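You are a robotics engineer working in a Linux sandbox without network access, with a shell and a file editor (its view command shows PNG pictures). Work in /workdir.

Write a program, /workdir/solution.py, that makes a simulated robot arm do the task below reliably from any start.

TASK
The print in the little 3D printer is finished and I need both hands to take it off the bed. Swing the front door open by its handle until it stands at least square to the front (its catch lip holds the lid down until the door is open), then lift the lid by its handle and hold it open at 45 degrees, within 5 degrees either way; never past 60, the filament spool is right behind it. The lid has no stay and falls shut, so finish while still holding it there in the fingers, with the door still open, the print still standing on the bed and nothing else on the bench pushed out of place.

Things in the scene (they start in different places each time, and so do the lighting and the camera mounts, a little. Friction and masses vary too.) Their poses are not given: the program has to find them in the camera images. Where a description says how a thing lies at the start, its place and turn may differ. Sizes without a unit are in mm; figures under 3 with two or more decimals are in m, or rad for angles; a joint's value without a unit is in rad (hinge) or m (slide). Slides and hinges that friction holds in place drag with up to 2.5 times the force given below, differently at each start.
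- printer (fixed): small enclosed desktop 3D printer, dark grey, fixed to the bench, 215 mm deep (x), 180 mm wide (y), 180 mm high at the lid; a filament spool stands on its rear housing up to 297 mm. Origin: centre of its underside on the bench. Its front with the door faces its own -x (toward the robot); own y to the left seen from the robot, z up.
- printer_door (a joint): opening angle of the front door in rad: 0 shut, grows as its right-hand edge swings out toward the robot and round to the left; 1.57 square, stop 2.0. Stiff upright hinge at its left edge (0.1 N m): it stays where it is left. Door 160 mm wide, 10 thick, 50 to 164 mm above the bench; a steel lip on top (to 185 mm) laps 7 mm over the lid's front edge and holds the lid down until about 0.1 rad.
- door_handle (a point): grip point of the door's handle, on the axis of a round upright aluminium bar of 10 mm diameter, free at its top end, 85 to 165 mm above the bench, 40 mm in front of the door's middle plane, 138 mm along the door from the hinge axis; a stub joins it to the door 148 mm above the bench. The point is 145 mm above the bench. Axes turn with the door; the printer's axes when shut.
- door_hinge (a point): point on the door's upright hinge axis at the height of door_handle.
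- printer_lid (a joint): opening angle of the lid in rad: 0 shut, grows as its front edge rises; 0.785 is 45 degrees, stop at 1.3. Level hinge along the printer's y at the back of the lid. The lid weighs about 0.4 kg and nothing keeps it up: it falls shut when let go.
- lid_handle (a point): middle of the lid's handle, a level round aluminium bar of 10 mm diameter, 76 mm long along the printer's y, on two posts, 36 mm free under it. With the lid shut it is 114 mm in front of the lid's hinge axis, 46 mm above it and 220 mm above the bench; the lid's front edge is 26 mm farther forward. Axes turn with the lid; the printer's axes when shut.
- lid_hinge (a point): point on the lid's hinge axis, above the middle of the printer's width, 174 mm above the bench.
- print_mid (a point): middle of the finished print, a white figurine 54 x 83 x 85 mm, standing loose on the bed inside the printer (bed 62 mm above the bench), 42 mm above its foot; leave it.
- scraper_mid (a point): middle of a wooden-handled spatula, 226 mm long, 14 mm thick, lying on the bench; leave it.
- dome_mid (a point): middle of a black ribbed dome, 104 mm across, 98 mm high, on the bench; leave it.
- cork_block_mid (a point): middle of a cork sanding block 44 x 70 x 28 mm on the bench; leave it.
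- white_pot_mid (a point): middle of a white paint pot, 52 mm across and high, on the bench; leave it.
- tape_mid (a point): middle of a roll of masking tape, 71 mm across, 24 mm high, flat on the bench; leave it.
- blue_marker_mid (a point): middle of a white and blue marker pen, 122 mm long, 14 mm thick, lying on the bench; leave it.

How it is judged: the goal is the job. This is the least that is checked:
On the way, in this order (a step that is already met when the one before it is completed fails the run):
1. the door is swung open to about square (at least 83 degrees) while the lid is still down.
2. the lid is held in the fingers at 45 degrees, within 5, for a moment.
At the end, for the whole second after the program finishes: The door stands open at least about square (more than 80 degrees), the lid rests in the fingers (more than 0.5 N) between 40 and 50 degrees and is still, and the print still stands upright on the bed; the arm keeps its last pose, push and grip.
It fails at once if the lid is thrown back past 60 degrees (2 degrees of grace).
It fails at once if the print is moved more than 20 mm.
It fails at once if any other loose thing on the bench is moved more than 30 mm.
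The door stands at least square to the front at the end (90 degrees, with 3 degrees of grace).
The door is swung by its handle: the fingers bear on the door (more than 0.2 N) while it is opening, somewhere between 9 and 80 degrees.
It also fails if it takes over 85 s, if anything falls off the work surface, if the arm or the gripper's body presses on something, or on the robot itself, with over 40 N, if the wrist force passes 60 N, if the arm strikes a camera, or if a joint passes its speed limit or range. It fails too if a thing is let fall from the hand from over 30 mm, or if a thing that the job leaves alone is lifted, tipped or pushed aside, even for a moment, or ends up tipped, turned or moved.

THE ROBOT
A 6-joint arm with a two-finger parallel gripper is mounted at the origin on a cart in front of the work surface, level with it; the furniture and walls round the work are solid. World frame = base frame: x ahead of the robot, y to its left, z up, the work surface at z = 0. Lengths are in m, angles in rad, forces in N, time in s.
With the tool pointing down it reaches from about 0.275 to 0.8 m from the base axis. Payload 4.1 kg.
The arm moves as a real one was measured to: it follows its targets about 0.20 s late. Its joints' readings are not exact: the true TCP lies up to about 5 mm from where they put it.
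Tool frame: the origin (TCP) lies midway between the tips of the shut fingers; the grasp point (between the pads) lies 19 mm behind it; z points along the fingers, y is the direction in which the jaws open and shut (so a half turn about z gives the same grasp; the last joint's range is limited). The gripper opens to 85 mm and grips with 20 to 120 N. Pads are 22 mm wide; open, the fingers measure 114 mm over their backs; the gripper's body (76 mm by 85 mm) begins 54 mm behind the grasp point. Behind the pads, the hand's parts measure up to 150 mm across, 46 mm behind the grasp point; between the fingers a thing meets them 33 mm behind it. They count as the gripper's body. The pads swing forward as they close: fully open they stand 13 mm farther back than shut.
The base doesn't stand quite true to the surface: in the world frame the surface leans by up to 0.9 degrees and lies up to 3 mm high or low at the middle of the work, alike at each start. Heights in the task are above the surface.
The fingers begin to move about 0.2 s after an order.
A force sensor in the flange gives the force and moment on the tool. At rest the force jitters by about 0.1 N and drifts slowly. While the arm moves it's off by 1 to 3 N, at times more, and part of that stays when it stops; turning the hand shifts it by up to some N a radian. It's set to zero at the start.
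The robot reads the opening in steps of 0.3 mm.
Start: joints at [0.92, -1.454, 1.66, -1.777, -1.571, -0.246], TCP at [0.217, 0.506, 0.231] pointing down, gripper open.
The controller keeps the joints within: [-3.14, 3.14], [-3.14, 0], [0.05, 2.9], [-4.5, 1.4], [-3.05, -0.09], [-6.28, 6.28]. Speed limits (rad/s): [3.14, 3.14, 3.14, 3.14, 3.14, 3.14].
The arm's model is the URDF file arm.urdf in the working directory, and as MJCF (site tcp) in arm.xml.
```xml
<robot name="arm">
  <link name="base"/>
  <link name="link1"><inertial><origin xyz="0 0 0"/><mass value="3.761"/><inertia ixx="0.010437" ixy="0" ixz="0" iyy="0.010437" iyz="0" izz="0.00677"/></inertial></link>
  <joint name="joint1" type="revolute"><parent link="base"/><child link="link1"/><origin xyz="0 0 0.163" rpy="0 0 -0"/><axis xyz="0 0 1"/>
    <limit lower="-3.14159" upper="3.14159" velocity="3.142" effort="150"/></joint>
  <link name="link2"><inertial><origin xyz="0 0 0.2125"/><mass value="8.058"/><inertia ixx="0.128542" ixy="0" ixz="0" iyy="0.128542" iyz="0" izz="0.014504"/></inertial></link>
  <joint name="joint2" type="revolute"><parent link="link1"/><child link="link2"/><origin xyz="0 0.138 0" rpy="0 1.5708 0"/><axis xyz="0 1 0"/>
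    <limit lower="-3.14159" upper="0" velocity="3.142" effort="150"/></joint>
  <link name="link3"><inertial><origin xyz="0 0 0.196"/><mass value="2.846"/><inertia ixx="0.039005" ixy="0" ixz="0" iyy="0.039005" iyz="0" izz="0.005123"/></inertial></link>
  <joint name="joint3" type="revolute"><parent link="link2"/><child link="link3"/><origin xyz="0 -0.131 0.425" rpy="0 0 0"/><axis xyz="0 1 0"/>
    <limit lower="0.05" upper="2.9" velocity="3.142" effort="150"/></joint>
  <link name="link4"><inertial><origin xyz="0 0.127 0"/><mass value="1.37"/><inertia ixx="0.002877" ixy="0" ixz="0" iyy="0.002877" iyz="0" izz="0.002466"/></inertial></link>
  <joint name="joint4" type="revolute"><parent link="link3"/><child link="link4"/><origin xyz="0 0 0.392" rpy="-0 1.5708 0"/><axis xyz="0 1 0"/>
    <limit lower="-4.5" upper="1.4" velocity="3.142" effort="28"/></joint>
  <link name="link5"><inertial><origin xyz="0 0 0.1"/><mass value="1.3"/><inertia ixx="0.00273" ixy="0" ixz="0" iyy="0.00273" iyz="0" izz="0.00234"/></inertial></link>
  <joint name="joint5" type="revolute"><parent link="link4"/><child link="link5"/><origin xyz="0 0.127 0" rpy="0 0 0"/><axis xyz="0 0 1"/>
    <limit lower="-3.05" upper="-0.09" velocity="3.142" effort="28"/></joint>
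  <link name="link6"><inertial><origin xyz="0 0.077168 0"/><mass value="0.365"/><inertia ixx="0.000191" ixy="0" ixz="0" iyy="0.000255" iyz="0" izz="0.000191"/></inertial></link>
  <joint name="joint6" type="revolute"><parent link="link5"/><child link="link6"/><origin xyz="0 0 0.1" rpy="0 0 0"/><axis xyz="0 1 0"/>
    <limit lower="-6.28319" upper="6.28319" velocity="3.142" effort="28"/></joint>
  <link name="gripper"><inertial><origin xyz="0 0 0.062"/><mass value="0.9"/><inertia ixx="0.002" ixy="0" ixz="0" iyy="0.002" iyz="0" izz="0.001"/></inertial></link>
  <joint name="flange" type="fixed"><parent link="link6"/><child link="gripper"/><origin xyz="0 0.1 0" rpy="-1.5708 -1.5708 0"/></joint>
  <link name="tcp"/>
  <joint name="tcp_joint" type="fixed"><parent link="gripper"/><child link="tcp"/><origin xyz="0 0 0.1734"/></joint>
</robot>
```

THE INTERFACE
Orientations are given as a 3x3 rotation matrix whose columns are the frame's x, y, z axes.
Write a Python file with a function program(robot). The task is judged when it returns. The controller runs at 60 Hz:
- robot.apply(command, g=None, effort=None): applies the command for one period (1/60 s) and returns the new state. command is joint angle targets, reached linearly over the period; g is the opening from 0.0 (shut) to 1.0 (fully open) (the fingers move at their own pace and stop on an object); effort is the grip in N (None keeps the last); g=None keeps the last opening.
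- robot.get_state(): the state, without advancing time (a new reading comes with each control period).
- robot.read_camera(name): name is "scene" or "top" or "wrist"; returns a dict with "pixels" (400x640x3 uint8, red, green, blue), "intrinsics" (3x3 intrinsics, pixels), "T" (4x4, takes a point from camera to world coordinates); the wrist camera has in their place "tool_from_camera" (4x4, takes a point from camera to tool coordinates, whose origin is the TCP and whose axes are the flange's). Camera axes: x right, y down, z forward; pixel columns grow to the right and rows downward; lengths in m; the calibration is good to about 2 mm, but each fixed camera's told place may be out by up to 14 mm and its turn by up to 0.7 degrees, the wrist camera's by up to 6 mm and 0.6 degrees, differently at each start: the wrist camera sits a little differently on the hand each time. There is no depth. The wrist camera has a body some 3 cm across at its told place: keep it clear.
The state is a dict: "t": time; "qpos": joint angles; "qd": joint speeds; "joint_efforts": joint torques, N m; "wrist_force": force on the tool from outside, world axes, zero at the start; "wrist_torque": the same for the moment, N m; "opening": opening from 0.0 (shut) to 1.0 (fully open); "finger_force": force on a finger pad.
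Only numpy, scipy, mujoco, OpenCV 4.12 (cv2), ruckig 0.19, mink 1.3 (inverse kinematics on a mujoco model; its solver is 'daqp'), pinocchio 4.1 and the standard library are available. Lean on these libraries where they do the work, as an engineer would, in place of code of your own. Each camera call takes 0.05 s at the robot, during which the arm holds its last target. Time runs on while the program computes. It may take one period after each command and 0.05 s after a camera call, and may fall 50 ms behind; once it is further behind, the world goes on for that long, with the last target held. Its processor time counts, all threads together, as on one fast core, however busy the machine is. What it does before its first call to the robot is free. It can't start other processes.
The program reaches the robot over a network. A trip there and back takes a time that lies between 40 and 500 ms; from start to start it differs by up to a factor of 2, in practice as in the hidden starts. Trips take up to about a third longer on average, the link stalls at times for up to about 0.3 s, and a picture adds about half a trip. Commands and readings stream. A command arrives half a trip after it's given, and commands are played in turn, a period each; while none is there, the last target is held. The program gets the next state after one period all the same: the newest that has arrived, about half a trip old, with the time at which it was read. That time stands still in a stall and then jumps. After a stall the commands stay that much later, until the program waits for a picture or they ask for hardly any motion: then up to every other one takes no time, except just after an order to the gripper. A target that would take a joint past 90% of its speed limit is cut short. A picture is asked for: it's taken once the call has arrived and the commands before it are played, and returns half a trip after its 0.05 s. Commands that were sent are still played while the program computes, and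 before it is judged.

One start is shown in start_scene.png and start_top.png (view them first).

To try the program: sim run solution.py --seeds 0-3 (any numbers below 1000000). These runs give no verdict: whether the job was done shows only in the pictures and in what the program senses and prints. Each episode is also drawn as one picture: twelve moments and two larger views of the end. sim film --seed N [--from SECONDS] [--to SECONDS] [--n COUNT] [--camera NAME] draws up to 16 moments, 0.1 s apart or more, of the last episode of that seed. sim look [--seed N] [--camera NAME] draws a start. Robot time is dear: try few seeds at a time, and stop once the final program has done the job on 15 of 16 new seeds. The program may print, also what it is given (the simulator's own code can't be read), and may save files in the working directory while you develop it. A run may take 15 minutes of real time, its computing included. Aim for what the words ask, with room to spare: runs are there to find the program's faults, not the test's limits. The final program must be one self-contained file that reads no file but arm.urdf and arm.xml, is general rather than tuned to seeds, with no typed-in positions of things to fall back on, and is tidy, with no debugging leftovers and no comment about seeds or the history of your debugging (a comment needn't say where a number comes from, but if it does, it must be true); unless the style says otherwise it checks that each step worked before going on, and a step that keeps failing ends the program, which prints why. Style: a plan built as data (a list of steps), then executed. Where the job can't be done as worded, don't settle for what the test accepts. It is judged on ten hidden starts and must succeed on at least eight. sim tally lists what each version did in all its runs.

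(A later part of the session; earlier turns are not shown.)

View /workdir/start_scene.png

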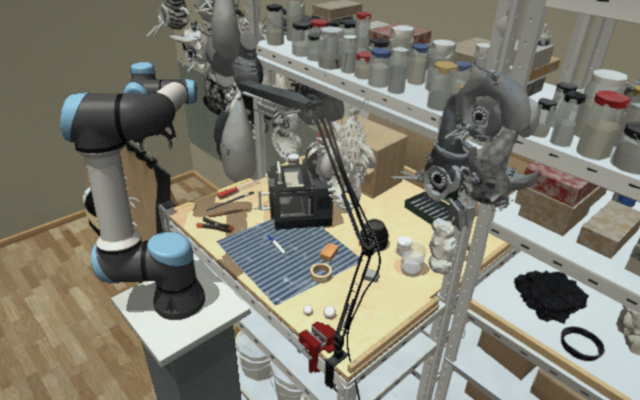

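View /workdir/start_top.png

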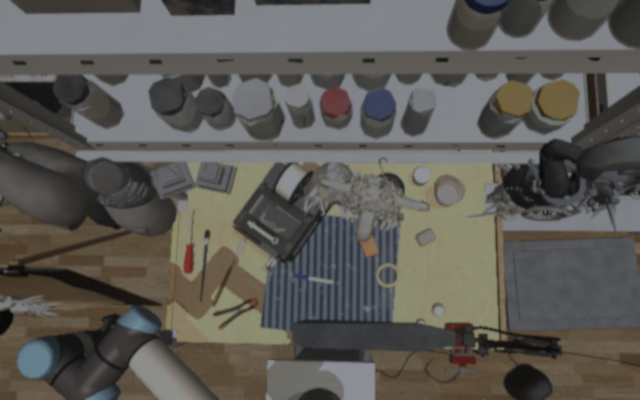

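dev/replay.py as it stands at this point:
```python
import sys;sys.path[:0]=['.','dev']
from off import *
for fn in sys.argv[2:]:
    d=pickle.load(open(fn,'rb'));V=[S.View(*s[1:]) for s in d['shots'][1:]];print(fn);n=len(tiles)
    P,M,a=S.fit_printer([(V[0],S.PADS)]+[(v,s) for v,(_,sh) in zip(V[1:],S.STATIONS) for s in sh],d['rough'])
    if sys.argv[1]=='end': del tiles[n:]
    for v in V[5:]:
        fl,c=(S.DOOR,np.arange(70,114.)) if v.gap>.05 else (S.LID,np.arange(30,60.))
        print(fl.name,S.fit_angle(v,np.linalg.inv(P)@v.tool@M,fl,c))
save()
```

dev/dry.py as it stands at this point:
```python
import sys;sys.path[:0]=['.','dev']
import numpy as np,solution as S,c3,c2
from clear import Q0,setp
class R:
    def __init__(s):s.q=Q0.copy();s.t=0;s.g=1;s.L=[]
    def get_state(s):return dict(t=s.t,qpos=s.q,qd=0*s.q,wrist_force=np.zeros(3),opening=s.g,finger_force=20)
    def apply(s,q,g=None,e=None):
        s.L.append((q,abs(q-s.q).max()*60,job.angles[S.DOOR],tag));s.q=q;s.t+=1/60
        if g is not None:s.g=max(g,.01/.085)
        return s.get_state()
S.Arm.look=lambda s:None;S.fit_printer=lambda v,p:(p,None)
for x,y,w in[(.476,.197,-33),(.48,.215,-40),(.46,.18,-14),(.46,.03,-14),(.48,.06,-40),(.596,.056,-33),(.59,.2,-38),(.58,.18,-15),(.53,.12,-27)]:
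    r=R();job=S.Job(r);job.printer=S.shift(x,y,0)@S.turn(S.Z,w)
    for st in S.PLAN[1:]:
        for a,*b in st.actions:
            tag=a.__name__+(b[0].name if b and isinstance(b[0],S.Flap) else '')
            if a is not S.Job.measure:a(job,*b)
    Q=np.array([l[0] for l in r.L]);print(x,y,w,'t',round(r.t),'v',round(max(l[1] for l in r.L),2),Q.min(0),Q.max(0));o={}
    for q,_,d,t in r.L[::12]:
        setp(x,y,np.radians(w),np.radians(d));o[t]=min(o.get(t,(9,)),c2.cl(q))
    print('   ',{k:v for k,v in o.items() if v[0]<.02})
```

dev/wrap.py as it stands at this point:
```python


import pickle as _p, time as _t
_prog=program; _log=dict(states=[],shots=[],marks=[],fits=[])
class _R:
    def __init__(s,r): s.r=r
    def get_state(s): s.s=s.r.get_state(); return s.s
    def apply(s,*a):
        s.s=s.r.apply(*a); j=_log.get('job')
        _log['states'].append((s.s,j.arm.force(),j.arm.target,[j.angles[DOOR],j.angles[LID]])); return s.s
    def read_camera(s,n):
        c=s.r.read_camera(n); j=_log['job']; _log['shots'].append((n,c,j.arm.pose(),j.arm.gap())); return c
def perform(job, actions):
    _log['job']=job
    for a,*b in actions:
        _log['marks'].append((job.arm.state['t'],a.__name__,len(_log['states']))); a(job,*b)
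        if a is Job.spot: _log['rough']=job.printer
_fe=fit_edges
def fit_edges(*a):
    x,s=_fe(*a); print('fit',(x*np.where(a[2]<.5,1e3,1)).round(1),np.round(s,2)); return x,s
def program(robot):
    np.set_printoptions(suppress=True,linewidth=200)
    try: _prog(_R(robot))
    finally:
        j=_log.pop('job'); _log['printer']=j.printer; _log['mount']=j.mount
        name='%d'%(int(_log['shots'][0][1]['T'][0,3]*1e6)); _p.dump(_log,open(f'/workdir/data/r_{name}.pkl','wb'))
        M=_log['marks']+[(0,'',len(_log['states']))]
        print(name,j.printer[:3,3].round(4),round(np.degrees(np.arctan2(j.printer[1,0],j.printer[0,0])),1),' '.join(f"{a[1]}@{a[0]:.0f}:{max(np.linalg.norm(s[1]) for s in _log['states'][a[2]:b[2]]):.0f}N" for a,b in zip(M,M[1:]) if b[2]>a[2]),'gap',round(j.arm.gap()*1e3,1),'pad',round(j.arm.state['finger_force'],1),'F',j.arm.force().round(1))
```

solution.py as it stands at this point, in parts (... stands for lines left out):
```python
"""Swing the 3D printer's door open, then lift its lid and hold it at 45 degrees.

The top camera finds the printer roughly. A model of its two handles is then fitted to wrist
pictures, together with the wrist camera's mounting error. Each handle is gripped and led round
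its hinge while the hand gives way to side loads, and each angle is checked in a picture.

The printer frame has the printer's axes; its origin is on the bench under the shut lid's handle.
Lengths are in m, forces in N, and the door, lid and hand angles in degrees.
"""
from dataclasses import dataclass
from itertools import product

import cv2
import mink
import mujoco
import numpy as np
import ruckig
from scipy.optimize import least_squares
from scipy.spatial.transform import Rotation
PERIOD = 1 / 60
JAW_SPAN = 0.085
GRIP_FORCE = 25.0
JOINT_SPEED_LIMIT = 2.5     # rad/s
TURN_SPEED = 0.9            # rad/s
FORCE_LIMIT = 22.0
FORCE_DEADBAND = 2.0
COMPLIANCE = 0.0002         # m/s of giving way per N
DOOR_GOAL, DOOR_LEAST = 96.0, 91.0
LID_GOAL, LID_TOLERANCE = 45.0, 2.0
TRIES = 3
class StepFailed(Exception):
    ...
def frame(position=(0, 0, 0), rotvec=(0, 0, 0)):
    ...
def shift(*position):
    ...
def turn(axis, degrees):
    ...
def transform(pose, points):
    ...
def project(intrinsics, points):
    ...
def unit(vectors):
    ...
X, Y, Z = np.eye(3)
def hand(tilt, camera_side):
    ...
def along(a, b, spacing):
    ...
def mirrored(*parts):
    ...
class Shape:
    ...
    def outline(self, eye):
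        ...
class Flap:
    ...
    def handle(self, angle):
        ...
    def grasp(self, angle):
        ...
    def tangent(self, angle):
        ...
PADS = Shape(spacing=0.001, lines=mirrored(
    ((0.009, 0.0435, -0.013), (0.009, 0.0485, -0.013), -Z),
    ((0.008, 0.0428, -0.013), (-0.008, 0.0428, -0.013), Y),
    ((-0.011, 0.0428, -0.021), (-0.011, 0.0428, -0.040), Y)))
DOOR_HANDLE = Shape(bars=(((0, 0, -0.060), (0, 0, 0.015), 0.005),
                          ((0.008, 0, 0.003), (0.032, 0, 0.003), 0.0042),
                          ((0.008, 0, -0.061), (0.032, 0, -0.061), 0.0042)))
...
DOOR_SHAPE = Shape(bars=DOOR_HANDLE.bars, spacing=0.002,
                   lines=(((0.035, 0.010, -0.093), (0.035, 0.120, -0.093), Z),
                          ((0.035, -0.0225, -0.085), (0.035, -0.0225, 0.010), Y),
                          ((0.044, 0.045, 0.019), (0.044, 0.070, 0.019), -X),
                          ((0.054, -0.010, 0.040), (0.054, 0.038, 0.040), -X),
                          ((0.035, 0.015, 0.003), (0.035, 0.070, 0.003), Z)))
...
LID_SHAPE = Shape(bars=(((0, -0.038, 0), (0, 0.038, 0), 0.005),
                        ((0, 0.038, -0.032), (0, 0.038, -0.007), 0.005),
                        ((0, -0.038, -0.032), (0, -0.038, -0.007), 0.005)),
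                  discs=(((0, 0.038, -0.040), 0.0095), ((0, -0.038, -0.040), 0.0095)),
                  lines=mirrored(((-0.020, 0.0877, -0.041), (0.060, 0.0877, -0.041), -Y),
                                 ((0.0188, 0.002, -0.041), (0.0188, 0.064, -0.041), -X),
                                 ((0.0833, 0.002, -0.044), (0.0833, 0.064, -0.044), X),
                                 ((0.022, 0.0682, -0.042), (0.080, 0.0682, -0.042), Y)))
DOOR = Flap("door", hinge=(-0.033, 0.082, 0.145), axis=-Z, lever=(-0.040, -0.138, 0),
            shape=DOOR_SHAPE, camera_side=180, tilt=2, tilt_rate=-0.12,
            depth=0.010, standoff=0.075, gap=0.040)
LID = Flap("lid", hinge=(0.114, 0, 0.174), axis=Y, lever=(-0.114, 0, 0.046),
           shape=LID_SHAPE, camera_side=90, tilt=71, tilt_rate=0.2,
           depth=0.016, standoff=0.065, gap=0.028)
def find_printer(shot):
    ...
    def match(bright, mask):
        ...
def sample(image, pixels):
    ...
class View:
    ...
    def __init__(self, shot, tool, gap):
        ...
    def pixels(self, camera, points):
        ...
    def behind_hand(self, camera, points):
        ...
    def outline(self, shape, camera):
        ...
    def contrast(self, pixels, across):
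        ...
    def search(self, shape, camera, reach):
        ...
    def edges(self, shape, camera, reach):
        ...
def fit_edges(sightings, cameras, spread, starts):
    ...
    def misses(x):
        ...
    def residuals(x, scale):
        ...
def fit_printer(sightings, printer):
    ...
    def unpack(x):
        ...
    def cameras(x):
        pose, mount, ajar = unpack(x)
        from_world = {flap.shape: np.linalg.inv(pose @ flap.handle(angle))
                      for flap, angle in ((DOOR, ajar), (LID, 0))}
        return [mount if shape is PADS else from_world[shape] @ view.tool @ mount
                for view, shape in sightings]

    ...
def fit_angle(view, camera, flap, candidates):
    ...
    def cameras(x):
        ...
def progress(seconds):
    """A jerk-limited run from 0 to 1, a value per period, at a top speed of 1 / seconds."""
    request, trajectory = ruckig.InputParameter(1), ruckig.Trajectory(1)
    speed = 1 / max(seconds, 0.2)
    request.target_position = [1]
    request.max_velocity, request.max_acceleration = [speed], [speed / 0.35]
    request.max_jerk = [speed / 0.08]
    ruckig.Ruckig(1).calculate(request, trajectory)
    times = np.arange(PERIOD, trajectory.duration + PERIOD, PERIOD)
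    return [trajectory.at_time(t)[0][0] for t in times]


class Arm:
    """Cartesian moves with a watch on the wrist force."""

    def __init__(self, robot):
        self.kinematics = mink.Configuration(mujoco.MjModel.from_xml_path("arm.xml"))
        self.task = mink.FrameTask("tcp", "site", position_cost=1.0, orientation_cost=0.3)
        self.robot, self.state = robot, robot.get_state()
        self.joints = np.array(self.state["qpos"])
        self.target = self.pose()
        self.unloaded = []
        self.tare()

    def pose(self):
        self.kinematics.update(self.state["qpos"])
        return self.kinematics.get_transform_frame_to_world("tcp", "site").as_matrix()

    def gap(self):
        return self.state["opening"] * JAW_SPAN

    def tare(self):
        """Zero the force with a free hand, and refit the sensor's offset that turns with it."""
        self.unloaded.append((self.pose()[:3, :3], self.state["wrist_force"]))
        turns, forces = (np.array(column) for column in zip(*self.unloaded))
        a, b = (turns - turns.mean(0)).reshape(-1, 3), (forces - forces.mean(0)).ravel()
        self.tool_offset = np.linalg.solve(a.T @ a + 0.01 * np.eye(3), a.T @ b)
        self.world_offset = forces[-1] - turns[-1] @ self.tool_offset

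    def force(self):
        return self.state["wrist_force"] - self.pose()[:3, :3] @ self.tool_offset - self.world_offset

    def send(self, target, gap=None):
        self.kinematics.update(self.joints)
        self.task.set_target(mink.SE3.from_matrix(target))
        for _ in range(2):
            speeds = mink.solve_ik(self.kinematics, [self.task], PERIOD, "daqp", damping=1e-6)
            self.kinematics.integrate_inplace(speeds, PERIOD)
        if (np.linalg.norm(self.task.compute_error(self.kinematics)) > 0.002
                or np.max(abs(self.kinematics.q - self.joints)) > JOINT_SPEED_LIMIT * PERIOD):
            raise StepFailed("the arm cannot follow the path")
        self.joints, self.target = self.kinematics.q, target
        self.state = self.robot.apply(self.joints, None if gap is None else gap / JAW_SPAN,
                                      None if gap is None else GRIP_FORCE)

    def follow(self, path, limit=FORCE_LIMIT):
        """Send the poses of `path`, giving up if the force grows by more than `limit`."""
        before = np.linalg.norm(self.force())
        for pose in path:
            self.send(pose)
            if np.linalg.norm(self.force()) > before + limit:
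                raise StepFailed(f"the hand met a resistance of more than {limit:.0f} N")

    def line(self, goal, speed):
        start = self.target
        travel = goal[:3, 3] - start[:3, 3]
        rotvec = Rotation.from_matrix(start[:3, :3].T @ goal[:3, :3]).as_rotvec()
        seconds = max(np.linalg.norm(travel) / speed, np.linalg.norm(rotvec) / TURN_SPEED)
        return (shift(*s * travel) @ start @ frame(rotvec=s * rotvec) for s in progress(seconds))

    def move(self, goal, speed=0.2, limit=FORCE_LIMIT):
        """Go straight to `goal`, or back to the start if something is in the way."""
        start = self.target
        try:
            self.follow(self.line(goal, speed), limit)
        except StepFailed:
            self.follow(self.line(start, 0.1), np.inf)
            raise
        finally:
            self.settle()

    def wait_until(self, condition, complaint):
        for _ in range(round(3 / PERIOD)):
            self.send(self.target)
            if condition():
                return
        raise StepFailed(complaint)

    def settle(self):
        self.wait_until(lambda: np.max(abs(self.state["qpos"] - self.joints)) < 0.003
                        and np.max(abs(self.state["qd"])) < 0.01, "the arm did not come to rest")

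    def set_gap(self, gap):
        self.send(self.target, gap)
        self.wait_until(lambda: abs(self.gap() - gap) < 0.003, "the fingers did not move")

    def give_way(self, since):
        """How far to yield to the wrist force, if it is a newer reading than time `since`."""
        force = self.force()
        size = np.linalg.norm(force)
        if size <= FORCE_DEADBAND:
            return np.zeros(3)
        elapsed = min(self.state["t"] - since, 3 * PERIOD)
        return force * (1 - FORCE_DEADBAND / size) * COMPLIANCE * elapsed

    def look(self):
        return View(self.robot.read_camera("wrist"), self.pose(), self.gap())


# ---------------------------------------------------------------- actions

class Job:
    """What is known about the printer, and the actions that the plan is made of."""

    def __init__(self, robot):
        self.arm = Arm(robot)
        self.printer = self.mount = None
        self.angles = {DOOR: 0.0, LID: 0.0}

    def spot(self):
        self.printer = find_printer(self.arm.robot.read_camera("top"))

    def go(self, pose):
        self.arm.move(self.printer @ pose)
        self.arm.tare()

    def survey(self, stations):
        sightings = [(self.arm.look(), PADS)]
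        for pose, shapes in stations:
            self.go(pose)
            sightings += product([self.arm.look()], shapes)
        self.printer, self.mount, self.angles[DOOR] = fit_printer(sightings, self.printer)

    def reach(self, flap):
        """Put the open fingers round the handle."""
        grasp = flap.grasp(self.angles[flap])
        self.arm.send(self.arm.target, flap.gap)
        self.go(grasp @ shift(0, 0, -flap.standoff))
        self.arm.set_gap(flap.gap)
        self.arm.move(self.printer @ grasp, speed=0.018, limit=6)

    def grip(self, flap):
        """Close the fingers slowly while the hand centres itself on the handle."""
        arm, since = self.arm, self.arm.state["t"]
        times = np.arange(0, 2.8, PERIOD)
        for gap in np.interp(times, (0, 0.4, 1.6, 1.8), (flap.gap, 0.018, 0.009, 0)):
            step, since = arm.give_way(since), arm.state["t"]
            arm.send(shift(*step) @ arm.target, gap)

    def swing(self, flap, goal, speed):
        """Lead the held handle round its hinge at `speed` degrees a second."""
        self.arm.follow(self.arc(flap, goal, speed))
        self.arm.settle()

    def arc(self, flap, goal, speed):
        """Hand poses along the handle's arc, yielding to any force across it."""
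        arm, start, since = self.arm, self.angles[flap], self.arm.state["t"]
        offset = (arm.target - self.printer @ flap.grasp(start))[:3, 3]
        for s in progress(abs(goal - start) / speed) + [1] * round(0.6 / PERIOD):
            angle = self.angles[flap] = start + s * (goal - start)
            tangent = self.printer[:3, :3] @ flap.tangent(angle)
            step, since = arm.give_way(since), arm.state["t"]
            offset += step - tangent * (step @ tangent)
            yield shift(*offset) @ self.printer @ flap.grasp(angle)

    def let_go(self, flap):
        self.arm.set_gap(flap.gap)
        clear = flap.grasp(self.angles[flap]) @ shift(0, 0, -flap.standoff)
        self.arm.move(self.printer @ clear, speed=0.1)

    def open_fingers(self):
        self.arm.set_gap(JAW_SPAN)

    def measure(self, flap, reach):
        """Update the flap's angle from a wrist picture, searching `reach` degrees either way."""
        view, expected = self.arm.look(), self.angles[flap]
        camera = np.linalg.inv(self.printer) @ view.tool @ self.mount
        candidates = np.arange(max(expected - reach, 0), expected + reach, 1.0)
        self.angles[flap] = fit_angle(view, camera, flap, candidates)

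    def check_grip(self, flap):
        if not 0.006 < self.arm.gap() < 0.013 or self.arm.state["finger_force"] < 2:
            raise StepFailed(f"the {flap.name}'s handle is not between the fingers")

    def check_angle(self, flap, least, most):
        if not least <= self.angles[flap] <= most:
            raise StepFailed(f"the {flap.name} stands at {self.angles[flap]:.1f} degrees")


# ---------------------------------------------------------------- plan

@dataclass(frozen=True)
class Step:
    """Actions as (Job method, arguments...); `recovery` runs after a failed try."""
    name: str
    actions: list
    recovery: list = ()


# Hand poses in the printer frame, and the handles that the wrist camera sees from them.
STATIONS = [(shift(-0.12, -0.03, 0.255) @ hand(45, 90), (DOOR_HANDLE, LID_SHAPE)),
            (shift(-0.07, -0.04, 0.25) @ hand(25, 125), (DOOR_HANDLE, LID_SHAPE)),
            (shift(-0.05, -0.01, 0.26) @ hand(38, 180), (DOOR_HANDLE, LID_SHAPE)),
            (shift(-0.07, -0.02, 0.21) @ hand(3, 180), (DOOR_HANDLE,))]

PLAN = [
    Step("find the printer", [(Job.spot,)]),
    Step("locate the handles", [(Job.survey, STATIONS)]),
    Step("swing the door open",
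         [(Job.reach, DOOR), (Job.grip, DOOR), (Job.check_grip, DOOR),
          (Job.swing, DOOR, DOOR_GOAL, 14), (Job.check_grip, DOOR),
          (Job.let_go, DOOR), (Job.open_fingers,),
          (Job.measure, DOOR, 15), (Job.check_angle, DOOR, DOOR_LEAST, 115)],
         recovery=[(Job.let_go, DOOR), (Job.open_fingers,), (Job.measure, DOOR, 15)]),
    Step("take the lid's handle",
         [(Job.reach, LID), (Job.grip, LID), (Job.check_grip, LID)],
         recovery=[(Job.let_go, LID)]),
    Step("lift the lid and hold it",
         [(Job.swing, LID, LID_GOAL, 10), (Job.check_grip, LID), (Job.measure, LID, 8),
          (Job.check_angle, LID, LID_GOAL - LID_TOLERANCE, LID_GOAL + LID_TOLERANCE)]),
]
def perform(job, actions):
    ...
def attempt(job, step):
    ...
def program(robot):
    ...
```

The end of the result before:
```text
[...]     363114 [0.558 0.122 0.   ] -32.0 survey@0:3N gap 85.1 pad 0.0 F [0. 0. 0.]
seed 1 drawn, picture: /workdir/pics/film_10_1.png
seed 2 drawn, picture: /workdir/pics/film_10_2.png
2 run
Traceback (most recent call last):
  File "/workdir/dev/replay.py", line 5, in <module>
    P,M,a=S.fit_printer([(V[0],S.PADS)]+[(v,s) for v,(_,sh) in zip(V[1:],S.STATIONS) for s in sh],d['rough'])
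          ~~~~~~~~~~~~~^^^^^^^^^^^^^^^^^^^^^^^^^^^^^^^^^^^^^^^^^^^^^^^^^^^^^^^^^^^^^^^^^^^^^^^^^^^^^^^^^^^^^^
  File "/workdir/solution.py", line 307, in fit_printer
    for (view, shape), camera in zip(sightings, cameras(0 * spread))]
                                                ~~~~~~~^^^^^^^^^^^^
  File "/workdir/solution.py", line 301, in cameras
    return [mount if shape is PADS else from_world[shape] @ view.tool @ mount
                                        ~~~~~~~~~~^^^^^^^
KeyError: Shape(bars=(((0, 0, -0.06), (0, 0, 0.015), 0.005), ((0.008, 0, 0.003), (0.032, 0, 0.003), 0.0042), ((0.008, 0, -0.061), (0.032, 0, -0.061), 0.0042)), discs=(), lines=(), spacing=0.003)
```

```bash
cd /workdir; python - <<'E'
s=open('solution.py').read()
a='''        from_world = {flap.shape: np.linalg.inv(pose @ flap.handle(angle))
                      for flap, angle in ((DOOR, ajar), (LID, 0))}'''
assert a in s
s=s.replace(a,'''        from_world = {DOOR_HANDLE: np.linalg.inv(pose @ DOOR.handle(ajar)),
                      LID_SHAPE: np.linalg.inv(pose @ LID.handle(0))}''')
open('solution.py','w').write(s)
E
rm -f data/r_*; sed -i 's/lambda v,p:(p,None)/lambda v,p:(p,None,0.)/' dev/dry.py
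python dev/replay.py end data/old/r_* && python dev/dry.py && cat solution.py dev/wrap.py > dev/run.py && sim run dev/run.py --seeds 1-2
```

```text
data/old/r_363114.pkl
[-11.1   8.4   1.3  11.1  12.8  32.5   1.1  -4.5  -1.1   0.2  -7.7   3.3   1. ] [1.   0.73 0.72 0.59 0.82 0.75 0.78 0.59]
[ 1.  -0.8  0.4 -0.3] [0.85]
door 95.97985868564291
[-0.4 -0.4  0.9  0. ] [0.79]
door 95.59180234460615
data/old/r_369861.pkl
[12.1  7.2  0.4 11.1  8.3 21.1  5.6 -3.8  1.3 -0.9 -3.  12.7  1.1] [0.85 0.77 0.74 0.77 0.72 0.68 0.76 0.74]
[-0.7 -0.4  0.8  0. ] [0.73]
door 95.28745119101788
[ 0.3 -0.4  0.8  0.1] [0.74]
door 95.28702473581338
data/old/r_379970.pkl
[-10.7  12.6   2.2  10.6   8.6  15.1  -1.4  -3.2   0.8   3.7   4.2  13.1   1.9] [0.92 0.73 0.79 0.8  0.8  0.72 0.85 0.63]
[-0.6 -0.6  0.  -0.1] [0.81]
door 95.35160561550532
[ 0.3 -0.4  0.2 -0.1] [0.81]
door 95.28625846231206
0.476 0.197 -33 t 39 v 1.48 [ 0.156 -1.822  1.66  -3.489 -2.704 -2.41 ] [ 0.92  -1.23   2.285 -1.777 -1.484 -0.241]
    {'reachlid': (0.016, 'a_knuck', 'o_printer'), 'griplid': (0.016, 'a_knuck', 'o_printer'), 'swinglid': (0.016, 'a_knuck', 'o_printer')}
0.48 0.215 -40 t 39 v 1.19 [ 0.226 -1.721  1.66  -3.155 -2.788 -2.218] [ 0.92  -1.223  2.171 -1.777 -1.496 -0.15 ]
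    {'swingdoor': (0.011, 'a_cam', 'mask'), 'let_godoor': (0.011, 'a_cam', 'mask'), 'reachlid': (0.016, 'a_knuck', 'o_printer'), 'griplid': (0.016, 'a_knuck', 'o_printer'), 'swinglid': (0.016, 'a_knuck', 'o_printer')}
0.46 0.18 -14 t 39 v 1.99 [ 0.031 -2.095  1.66  -3.913 -2.3   -2.866] [ 0.92  -1.312  2.555 -1.777 -1.452 -0.246]
    {'reachlid': (0.016, 'a_knuck', 'o_printer'), 'griplid': (0.016, 'a_knuck', 'o_printer'), 'swinglid': (0.016, 'a_knuck', 'o_printer')}
0.46 0.03 -14 t 40 v 2.22 [-0.466 -2.596  1.66  -4.087 -1.907 -3.284] [ 0.92  -1.443  2.839 -1.777 -1.409 -0.246]
    {'reachlid': (0.011, 'a_w2', 'a_up0'), 'griplid': (0.016, 'a_knuck', 'o_printer'), 'swinglid': (0.002, 'a_knuck', 'limb')}
0.48 0.06 -40 t 40 v 1.82 [-0.172 -1.989  1.66  -3.725 -2.585 -2.615] [ 0.92  -1.289  2.446 -1.777 -1.471 -0.246]
    {'reachlid': (0.016, 'a_knuck', 'o_printer'), 'griplid': (0.016, 'a_knuck', 'o_printer'), 'swinglid': (-0.002, 'a_knuck', 'limb')}
0.596 0.056 -33 t 40 v 1.73 [-0.164 -1.778  1.66  -3.755 -2.332 -2.73 ] [ 0.92  -1.149  2.27  -1.777 -1.456 -0.246]
    {'let_godoor': (0.008, 'a_cam', 'gridthing'), 'reachlid': (0.01, 'a_cam', 'gridthing'), 'griplid': (0.016, 'a_knuck', 'o_printer'), 'swinglid': (0.0, 'a_body', 'limb')}
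0.59 0.2 -38 t 39 v 1.42 [ 0.144 -1.551  1.518 -3.368 -2.678 -2.335] [ 0.92  -1.06   2.001 -1.777 -1.485 -0.246]
    {'swingdoor': (-0.015, 'a_knuck', 'mask'), 'let_godoor': (-0.026, 'a_w2b', 'boot'), 'reachlid': (-0.026, 'a_w2b', 'boot'), 'griplid': (0.016, 'a_knuck', 'o_printer'), 'swinglid': (-0.015, 'a_cam', 'gridthing')}
0.58 0.18 -15 t 40 v 1.74 [ 0.027 -1.786  1.66  -3.814 -2.174 -2.853] [ 0.92  -1.159  2.315 -1.777 -1.445 -0.246]
    {'reachlid': (0.016, 'a_knuck', 'o_printer'), 'griplid': (0.016, 'a_knuck', 'o_printer'), 'swinglid': (-0.001, 'a_cam', 'g2')}
0.53 0.12 -27 t 40 v 1.83 [-0.062 -1.893  1.66  -3.8   -2.388 -2.733] [ 0.92  -1.224  2.39  -1.777 -1.459 -0.246]
    {'reachlid': (0.016, 'a_knuck', 'o_printer'), 'griplid': (0.016, 'a_knuck', 'o_printer'), 'swinglid': (0.016, 'a_knuck', 'o_printer')}
seed 1: ran (50.94 s, 1.96 s of it while the program computed)
  peaks (forces smoothed over 0.04 s; joint_speed as a share of its limit): {'wrist_N': 8.06, 'joint_speed': 0.54}
  printed:
    fit [12.1  7.2  0.4 11.1  8.3 21.1  5.6 -3.8  1.3 -0.9 -3.  12.7  1.1] [0.85 0.77 0.74 0.77 0.72 0.68 0.76 0.74]
    fit [-0.  -0.6  0.8  0. ] [0.7]
    fit [-0.2  1.1 -1.4 -0.7] [0.73]
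    The door is open at 96.0 degrees and the lid is held at 44.8 degrees.
    369861 [0.5481 0.0647 0.0004] -30.8 survey@0:5N reach@11:2N grip@19:2N swing@22:5N let_go@30:3N open_fingers@33:1N reach@33:3N grip@41:8N swing@43:8N gap 9.1 pad 25.2 F [-2.9  2.3 -0.4]
seed 2: ran (53.13 s, 1.88 s of it while the program computed)
  peaks (forces smoothed over 0.04 s; joint_speed as a share of its limit): {'wrist_N': 7.71, 'joint_speed': 0.51}
  printed:
    fit [-11.1   8.4   1.3  11.1  12.8  32.5   1.1  -4.5  -1.1   0.2  -7.7   3.3   1. ] [1.   0.73 0.72 0.59 0.82 0.75 0.78 0.59]
    fit [-1.2 -0.5  0.8 -0.1] [0.82]
    fit [-0.3  1.2 -0.9 -0.6] [0.77]
    The door is open at 95.8 degrees and the lid is held at 44.7 degrees.
    363114 [0.5531 0.135  0.0013] -30.1 survey@0:3N reach@12:2N grip@21:5N swing@23:6N let_go@31:3N open_fingers@34:2N reach@35:3N grip@43:7N swing@45:9N gap 9.1 pad 25.2 F [-3.4  3.9 -0.7]
seed 1 drawn, picture: /workdir/pics/film_12_1.png
seed 2 drawn, picture: /workdir/pics/film_12_2.png
2 run
```

View /workdir/pics/film_12_1.png

```bash
cd /workdir; python dev/replay.py end data/r_*; cat > dev/lidlog.py <<'E'
import sys;sys.path[:0]=['.','dev']
import pickle,glob,cv2,numpy as np,solution as S
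np.set_printoptions(precision=1,suppress=True,linewidth=200)
for f in sys.argv[1:]:
    d=pickle.load(open(f,'rb'));print(f)
    M=d['marks'];i=[m for m in M if m[1]=='grip'][-1][2]
    for s,F,Tt,a in d['states'][i-60::30]:
        print(round(s['t'],1),round(a[1]),round(s['opening']*85,1),round(s['finger_force'],1),Tt[:3,:3].T@F,(np.linalg.inv(d['printer']@S.LID.grasp(a[1]))@Tt)[:3,3]*1e3)
E
python dev/lidlog.py data/r_*
```

View /workdir/pics/v.png

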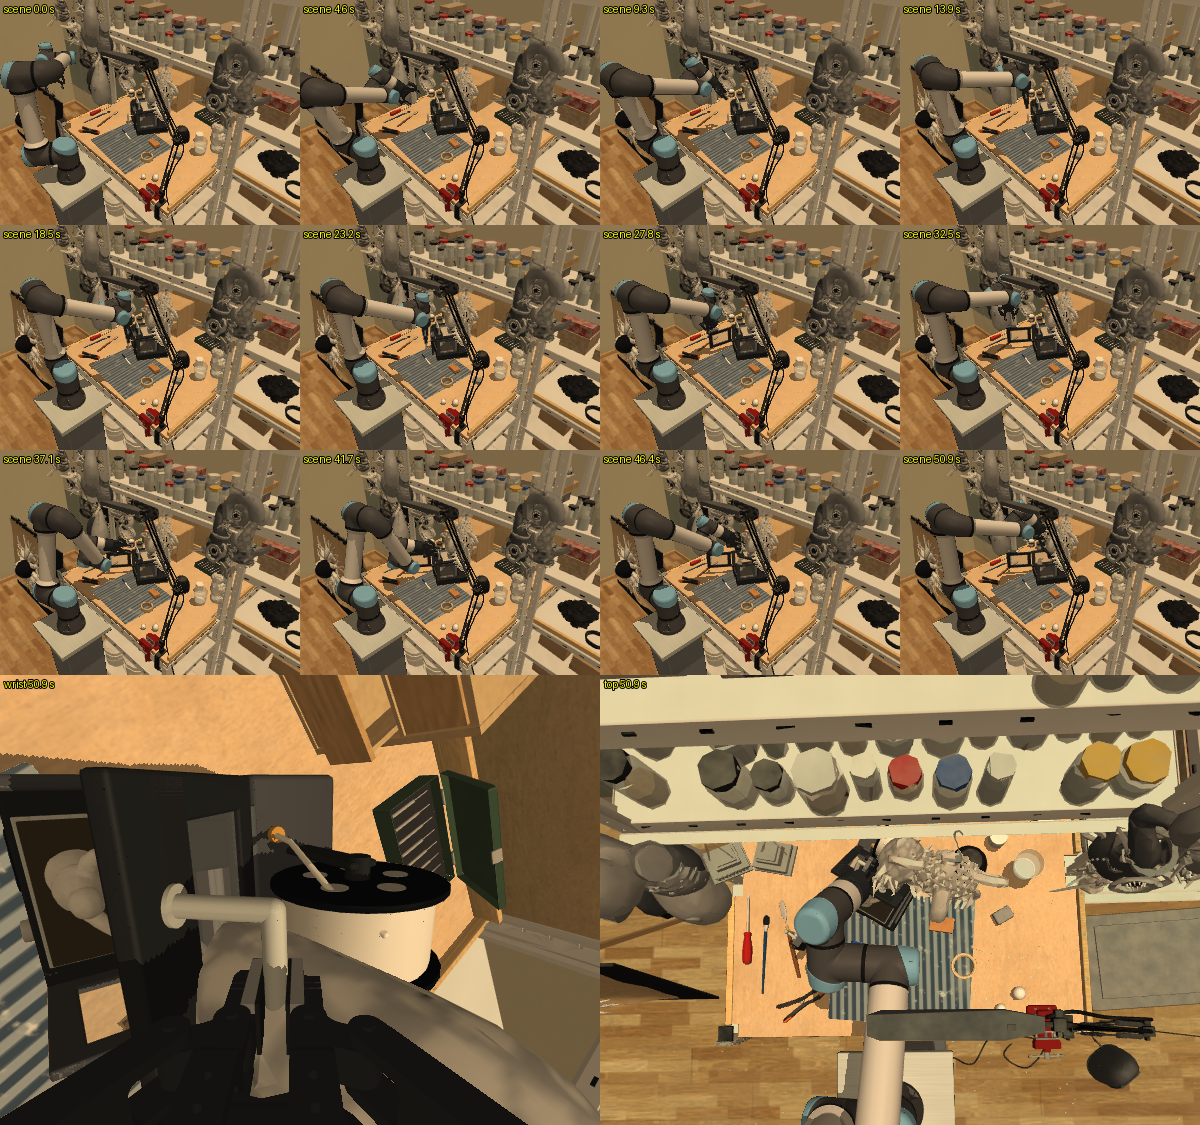

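```text
data/r_363114.pkl
[-11.1   8.4   1.3  11.1  12.8  32.5   1.1  -4.5  -1.1   0.2  -7.7   3.3   1. ] [1.   0.73 0.72 0.59 0.82 0.75 0.78 0.59]
[-1.2 -0.5  0.8 -0.1] [0.82]
door 95.78179786207443
[-0.3  1.2 -0.9 -0.6] [0.77]
lid 44.658897657845905
data/r_369861.pkl
[12.1  7.2  0.4 11.1  8.3 21.1  5.6 -3.8  1.3 -0.9 -3.  12.7  1.1] [0.85 0.77 0.74 0.77 0.72 0.68 0.76 0.74]
[-0.  -0.6  0.8  0. ] [0.7]
door 95.99606421248883
[-0.2  1.1 -1.4 -0.7] [0.73]
lid 44.759283585124
data/r_363114.pkl
41.6 0 27.9 0.0 [ 0.3 -0.8 -0.2] [-0.   0.  -6.9]
42.1 0 27.9 0.0 [ 0.   0.3 -0.5] [ 0.   0.  -0.2]
42.6 0 27.9 0.0 [-0.2  0.5  0.2] [0. 0. 0.]
43.1 0 27.9 0.0 [-0.3  0.5 -0.3] [0. 0. 0.]
43.6 0 17.2 0.0 [-0.4  0.4 -0.1] [0. 0. 0.]
44.1 0 13.5 0.0 [-0.5  0.4 -0.1] [0. 0. 0.]
44.6 0 11.1 1.6 [ 0.3  2.6 -0.1] [ 0.  0. -0.]
45.1 0 9.1 25.4 [1.2 6.1 0.5] [0.1 0.4 0. ]
45.6 0 9.1 25.5 [-0.2  4.  -1.8] [0.1 0.6 0. ]
46.1 4 9.1 25.8 [-2.  -3.6 -5.3] [ 0.   0.6 -0.2]
46.6 9 9.1 25.8 [-2.5 -4.8 -5. ] [-0.1  0.6 -0.6]
47.1 14 9.1 25.3 [ 0.5 -5.5  0.3] [-0.2  0.6 -0.8]
47.6 19 9.1 25.3 [ 2.1 -5.1  0.6] [-0.1  0.5 -0.7]
48.1 24 9.1 25.6 [ 0.6 -4.4 -2.1] [-0.   0.5 -0.8]
48.6 29 9.1 25.7 [ 0.3 -5.9 -3.9] [-0.   0.4 -1. ]
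49.1 34 9.1 25.7 [ 1.9 -5.4 -3. ] [ 0.   0.4 -1.2]
49.6 39 9.1 25.4 [ 1.7 -4.2 -2.4] [ 0.1  0.3 -1.3]
50.1 44 9.1 25.4 [ 1.3 -4.8 -2.2] [ 0.2  0.2 -1.4]
50.6 45 9.1 25.3 [ 0.5 -4.  -1.9] [ 0.2  0.2 -1.5]
data/r_369861.pkl
39.7 0 27.9 0.0 [0.7 0.2 0.4] [ 0.   0.  -7.5]
40.2 0 27.9 0.0 [ 0.4 -0.1 -0.3] [ 0.   0.  -0.3]
40.7 0 27.9 0.0 [0.4 0.5 0. ] [0. 0. 0.]
41.2 0 25.6 0.0 [0.6 0.2 0.3] [0. 0. 0.]
41.7 0 16.5 0.0 [0.7 0.3 0.1] [0. 0. 0.]
42.2 0 12.8 0.0 [0.8 0.6 0.1] [0. 0. 0.]
42.7 0 9.1 23.8 [1.1 7.3 1.8] [0.1 0.3 0.1]
43.1 0 9.1 25.7 [-0.8  3.9 -2.9] [0.1 0.7 0.1]
43.7 0 9.1 25.5 [-0.2  2.  -1.3] [ 0.   0.8 -0.1]
44.2 4 9.1 25.8 [-0.9 -3.3 -4.4] [ 0.   0.8 -0.2]
44.7 9 9.1 25.7 [-0.7 -4.1 -2.9] [-0.1  0.7 -0.6]
45.2 14 9.1 25.4 [-0.1 -3.8 -0.5] [-0.1  0.7 -0.6]
45.7 19 9.1 25.5 [ 0.1 -5.  -1.3] [-0.1  0.7 -0.7]
46.2 24 9.1 25.5 [ 0.6 -4.9 -2.9] [-0.1  0.6 -0.8]
46.7 29 9.1 25.4 [ 0.3 -4.5 -2.4] [-0.   0.6 -1. ]
47.2 34 9.1 25.4 [ 1.1 -5.5 -3.5] [ 0.   0.5 -1.1]
47.7 39 9.1 25.3 [ 0.3 -4.  -2.1] [ 0.   0.5 -1.2]
48.2 44 9.1 25.3 [ 0.3 -3.7 -1.9] [ 0.1  0.4 -1.3]
48.7 45 9.1 25.2 [ 0.5 -4.3 -1.7] [ 0.1  0.4 -1.4]
```

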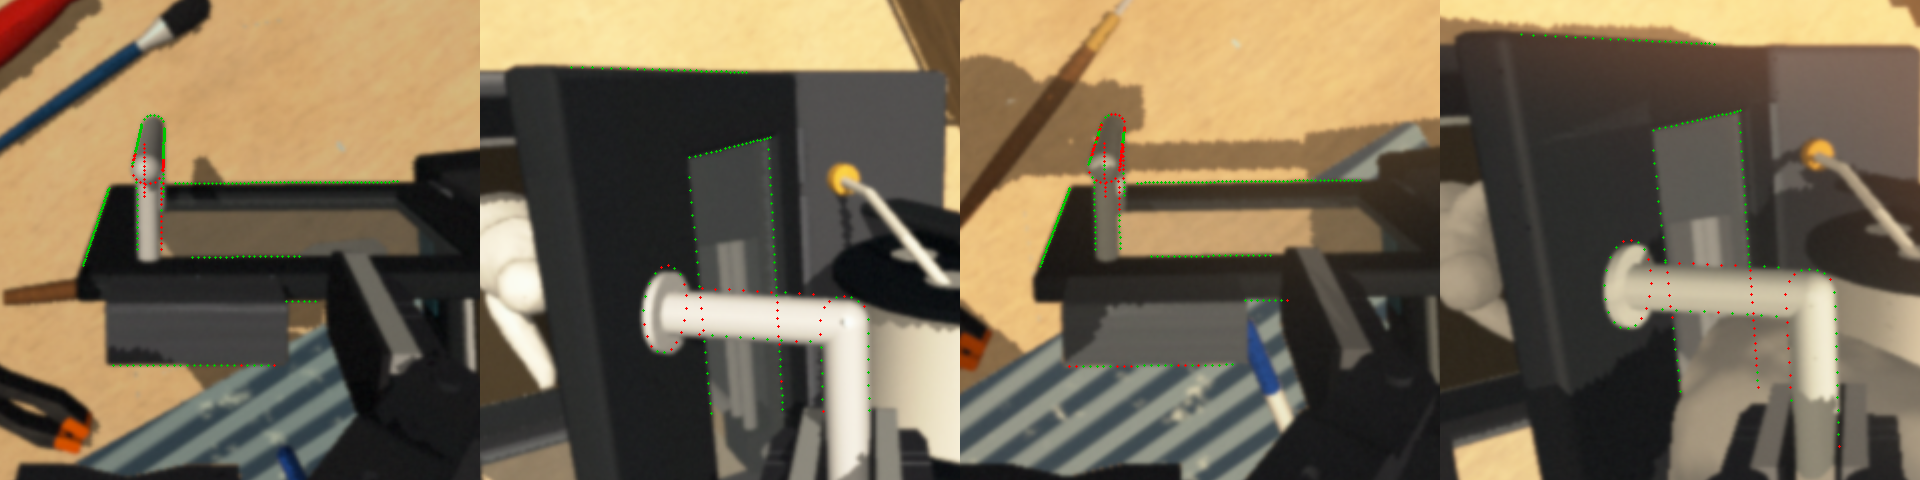

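```bash
cd /workdir; python - <<'E'
s=open('solution.py').read()
def rep(a,b):
    global s
    assert s.count(a)==1,a
    s=s.replace(a,b)
rep('''        return View(self.robot.read_camera("wrist"), self.pose(), self.gap())''','''        shot = self.robot.read_camera("wrist")
        self.state = self.robot.get_state()
        return View(shot, self.pose(), self.gap())''')
rep("self.printer = self.mount = None","self.printer = self.mount = self.pads_view = None")
rep('''    def go(self, pose):
''','''    def picture_pads(self):
        """Picture the open fingers before the dark printer is behind them."""
        self.pads_view = self.arm.look()

    def go(self, pose):
''')
rep("[(self.arm.look(), PADS)]","[(self.pads_view, PADS)]")
rep("[(Job.spot,)]","[(Job.spot,), (Job.picture_pads,)]")
rep("    actions: list\n    recovery: list = ()","    actions: Sequence\n    recovery: Sequence = ()")
rep("from dataclasses import","from collections.abc import Sequence\nfrom dataclasses import")
rep('''A model of its two handles is then fitted to wrist
pictures, together with the wrist camera's mounting error. Each handle is gripped and led round
its hinge while the hand gives way to side loads, and each angle is checked in a picture.''','''An edge model of its lid and handles is then fitted to
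wrist pictures, together with the wrist camera's mounting error. Each handle is gripped and led
round its hinge while the hand gives way to side loads, and each angle is checked in a picture.''')
open('solution.py','w').write(s)
w=open('dev/wrap.py').read()
w=w.replace("        j=_log.pop('job');","        _log['end']=[robot.read_camera(n) for n in('scene','top')]\n        j=_log.pop('job');")
open('dev/wrap.py','w').write(w)
E
python dev/replay.py end data/r_363114.pkl >/dev/null && mv data/r_* data/old/ && cat solution.py dev/wrap.py > dev/run.py && for s in 11 17 23; do sim run dev/run.py --seeds $s; done; python dev/replay.py all data/r_* >/dev/null
```

View /workdir/pics/v.png

```text
seed 11: ran (50.62 s, 2.02 s of it while the program computed)
  peaks (forces smoothed over 0.04 s; joint_speed as a share of its limit): {'wrist_N': 6.94, 'joint_speed': 0.43}
  printed:
    fit [  7.5  24.    1.9   6.2  11.2  11.7   0.9  -4.1  -2.6   2.1 -11.7   5.8   3.2] [0.97 0.68 0.73 0.7  0.86 0.71 0.86 0.61]
    fit [-0.6 -0.2  1.3 -0.5] [0.66]
    fit [-0.2  1.5 -0.5 -0.4] [0.76]
    The door is open at 95.4 degrees and the lid is held at 44.8 degrees.
    347178 [0.4691 0.2074 0.0019] -31.3 survey@1:4N reach@11:2N grip@19:7N swing@21:7N let_go@29:4N open_fingers@32:1N reach@33:2N grip@40:6N swing@43:8N gap 9.1 pad 25.2 F [-3.5  2.6 -1.5]
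seed 11 drawn, picture: /workdir/pics/film_13_11.png
1 run
seed 17: ran (53.52 s, 1.91 s of it while the program computed)
  peaks (forces smoothed over 0.04 s; joint_speed as a share of its limit): {'wrist_N': 6.87, 'joint_speed': 0.52}
  printed:
    fit [11.  21.8  0.7  7.5 11.8 60.6  2.8  1.1  5.4 -2.9 -8.   1.5  2. ] [0.95 0.76 0.7  0.85 0.76 0.65 0.85 0.73]
    fit [-0.3 -0.3  1.   0.1] [0.82]
    fit [-0.2  1.4 -1.1 -0.7] [0.82]
    The door is open at 95.7 degrees and the lid is held at 44.8 degrees.
    366693 [0.5857 0.0702 0.0007] -32.5 survey@1:4N reach@13:3N grip@21:3N swing@23:6N let_go@31:3N open_fingers@34:1N reach@35:3N grip@42:7N swing@45:7N gap 9.1 pad 25.3 F [-3.   1.8 -0.8]
seed 17 drawn, picture: /workdir/pics/film_14_17.png
1 run
seed 23: ran (51.47 s, 2.02 s of it while the program computed)
  peaks (forces smoothed over 0.04 s; joint_speed as a share of its limit): {'wrist_N': 6.88, 'joint_speed': 0.43}
  printed:
    fit [-12.9  19.8   1.8   6.4  16.2  15.9   1.   -2.4   5.1   4.8  -6.7   1.6   2. ] [1.   0.61 0.85 0.61 0.88 0.64 0.72 0.36]
    fit [0.8 0.1 0.8 0.1] [0.74]
    fit [ 0.6  0.8 -0.6 -0.4] [0.73]
    The door is open at 95.8 degrees and the lid is held at 44.6 degrees.
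    356332 [0.5232 0.1936 0.0018] -35.1 survey@1:4N reach@11:2N grip@19:2N swing@22:5N let_go@30:2N open_fingers@32:2N reach@33:3N grip@41:9N swing@43:8N gap 9.1 pad 25.2 F [-3.   3.1 -0.2]
seed 23 drawn, picture: /workdir/pics/film_15_23.png
1 run
```

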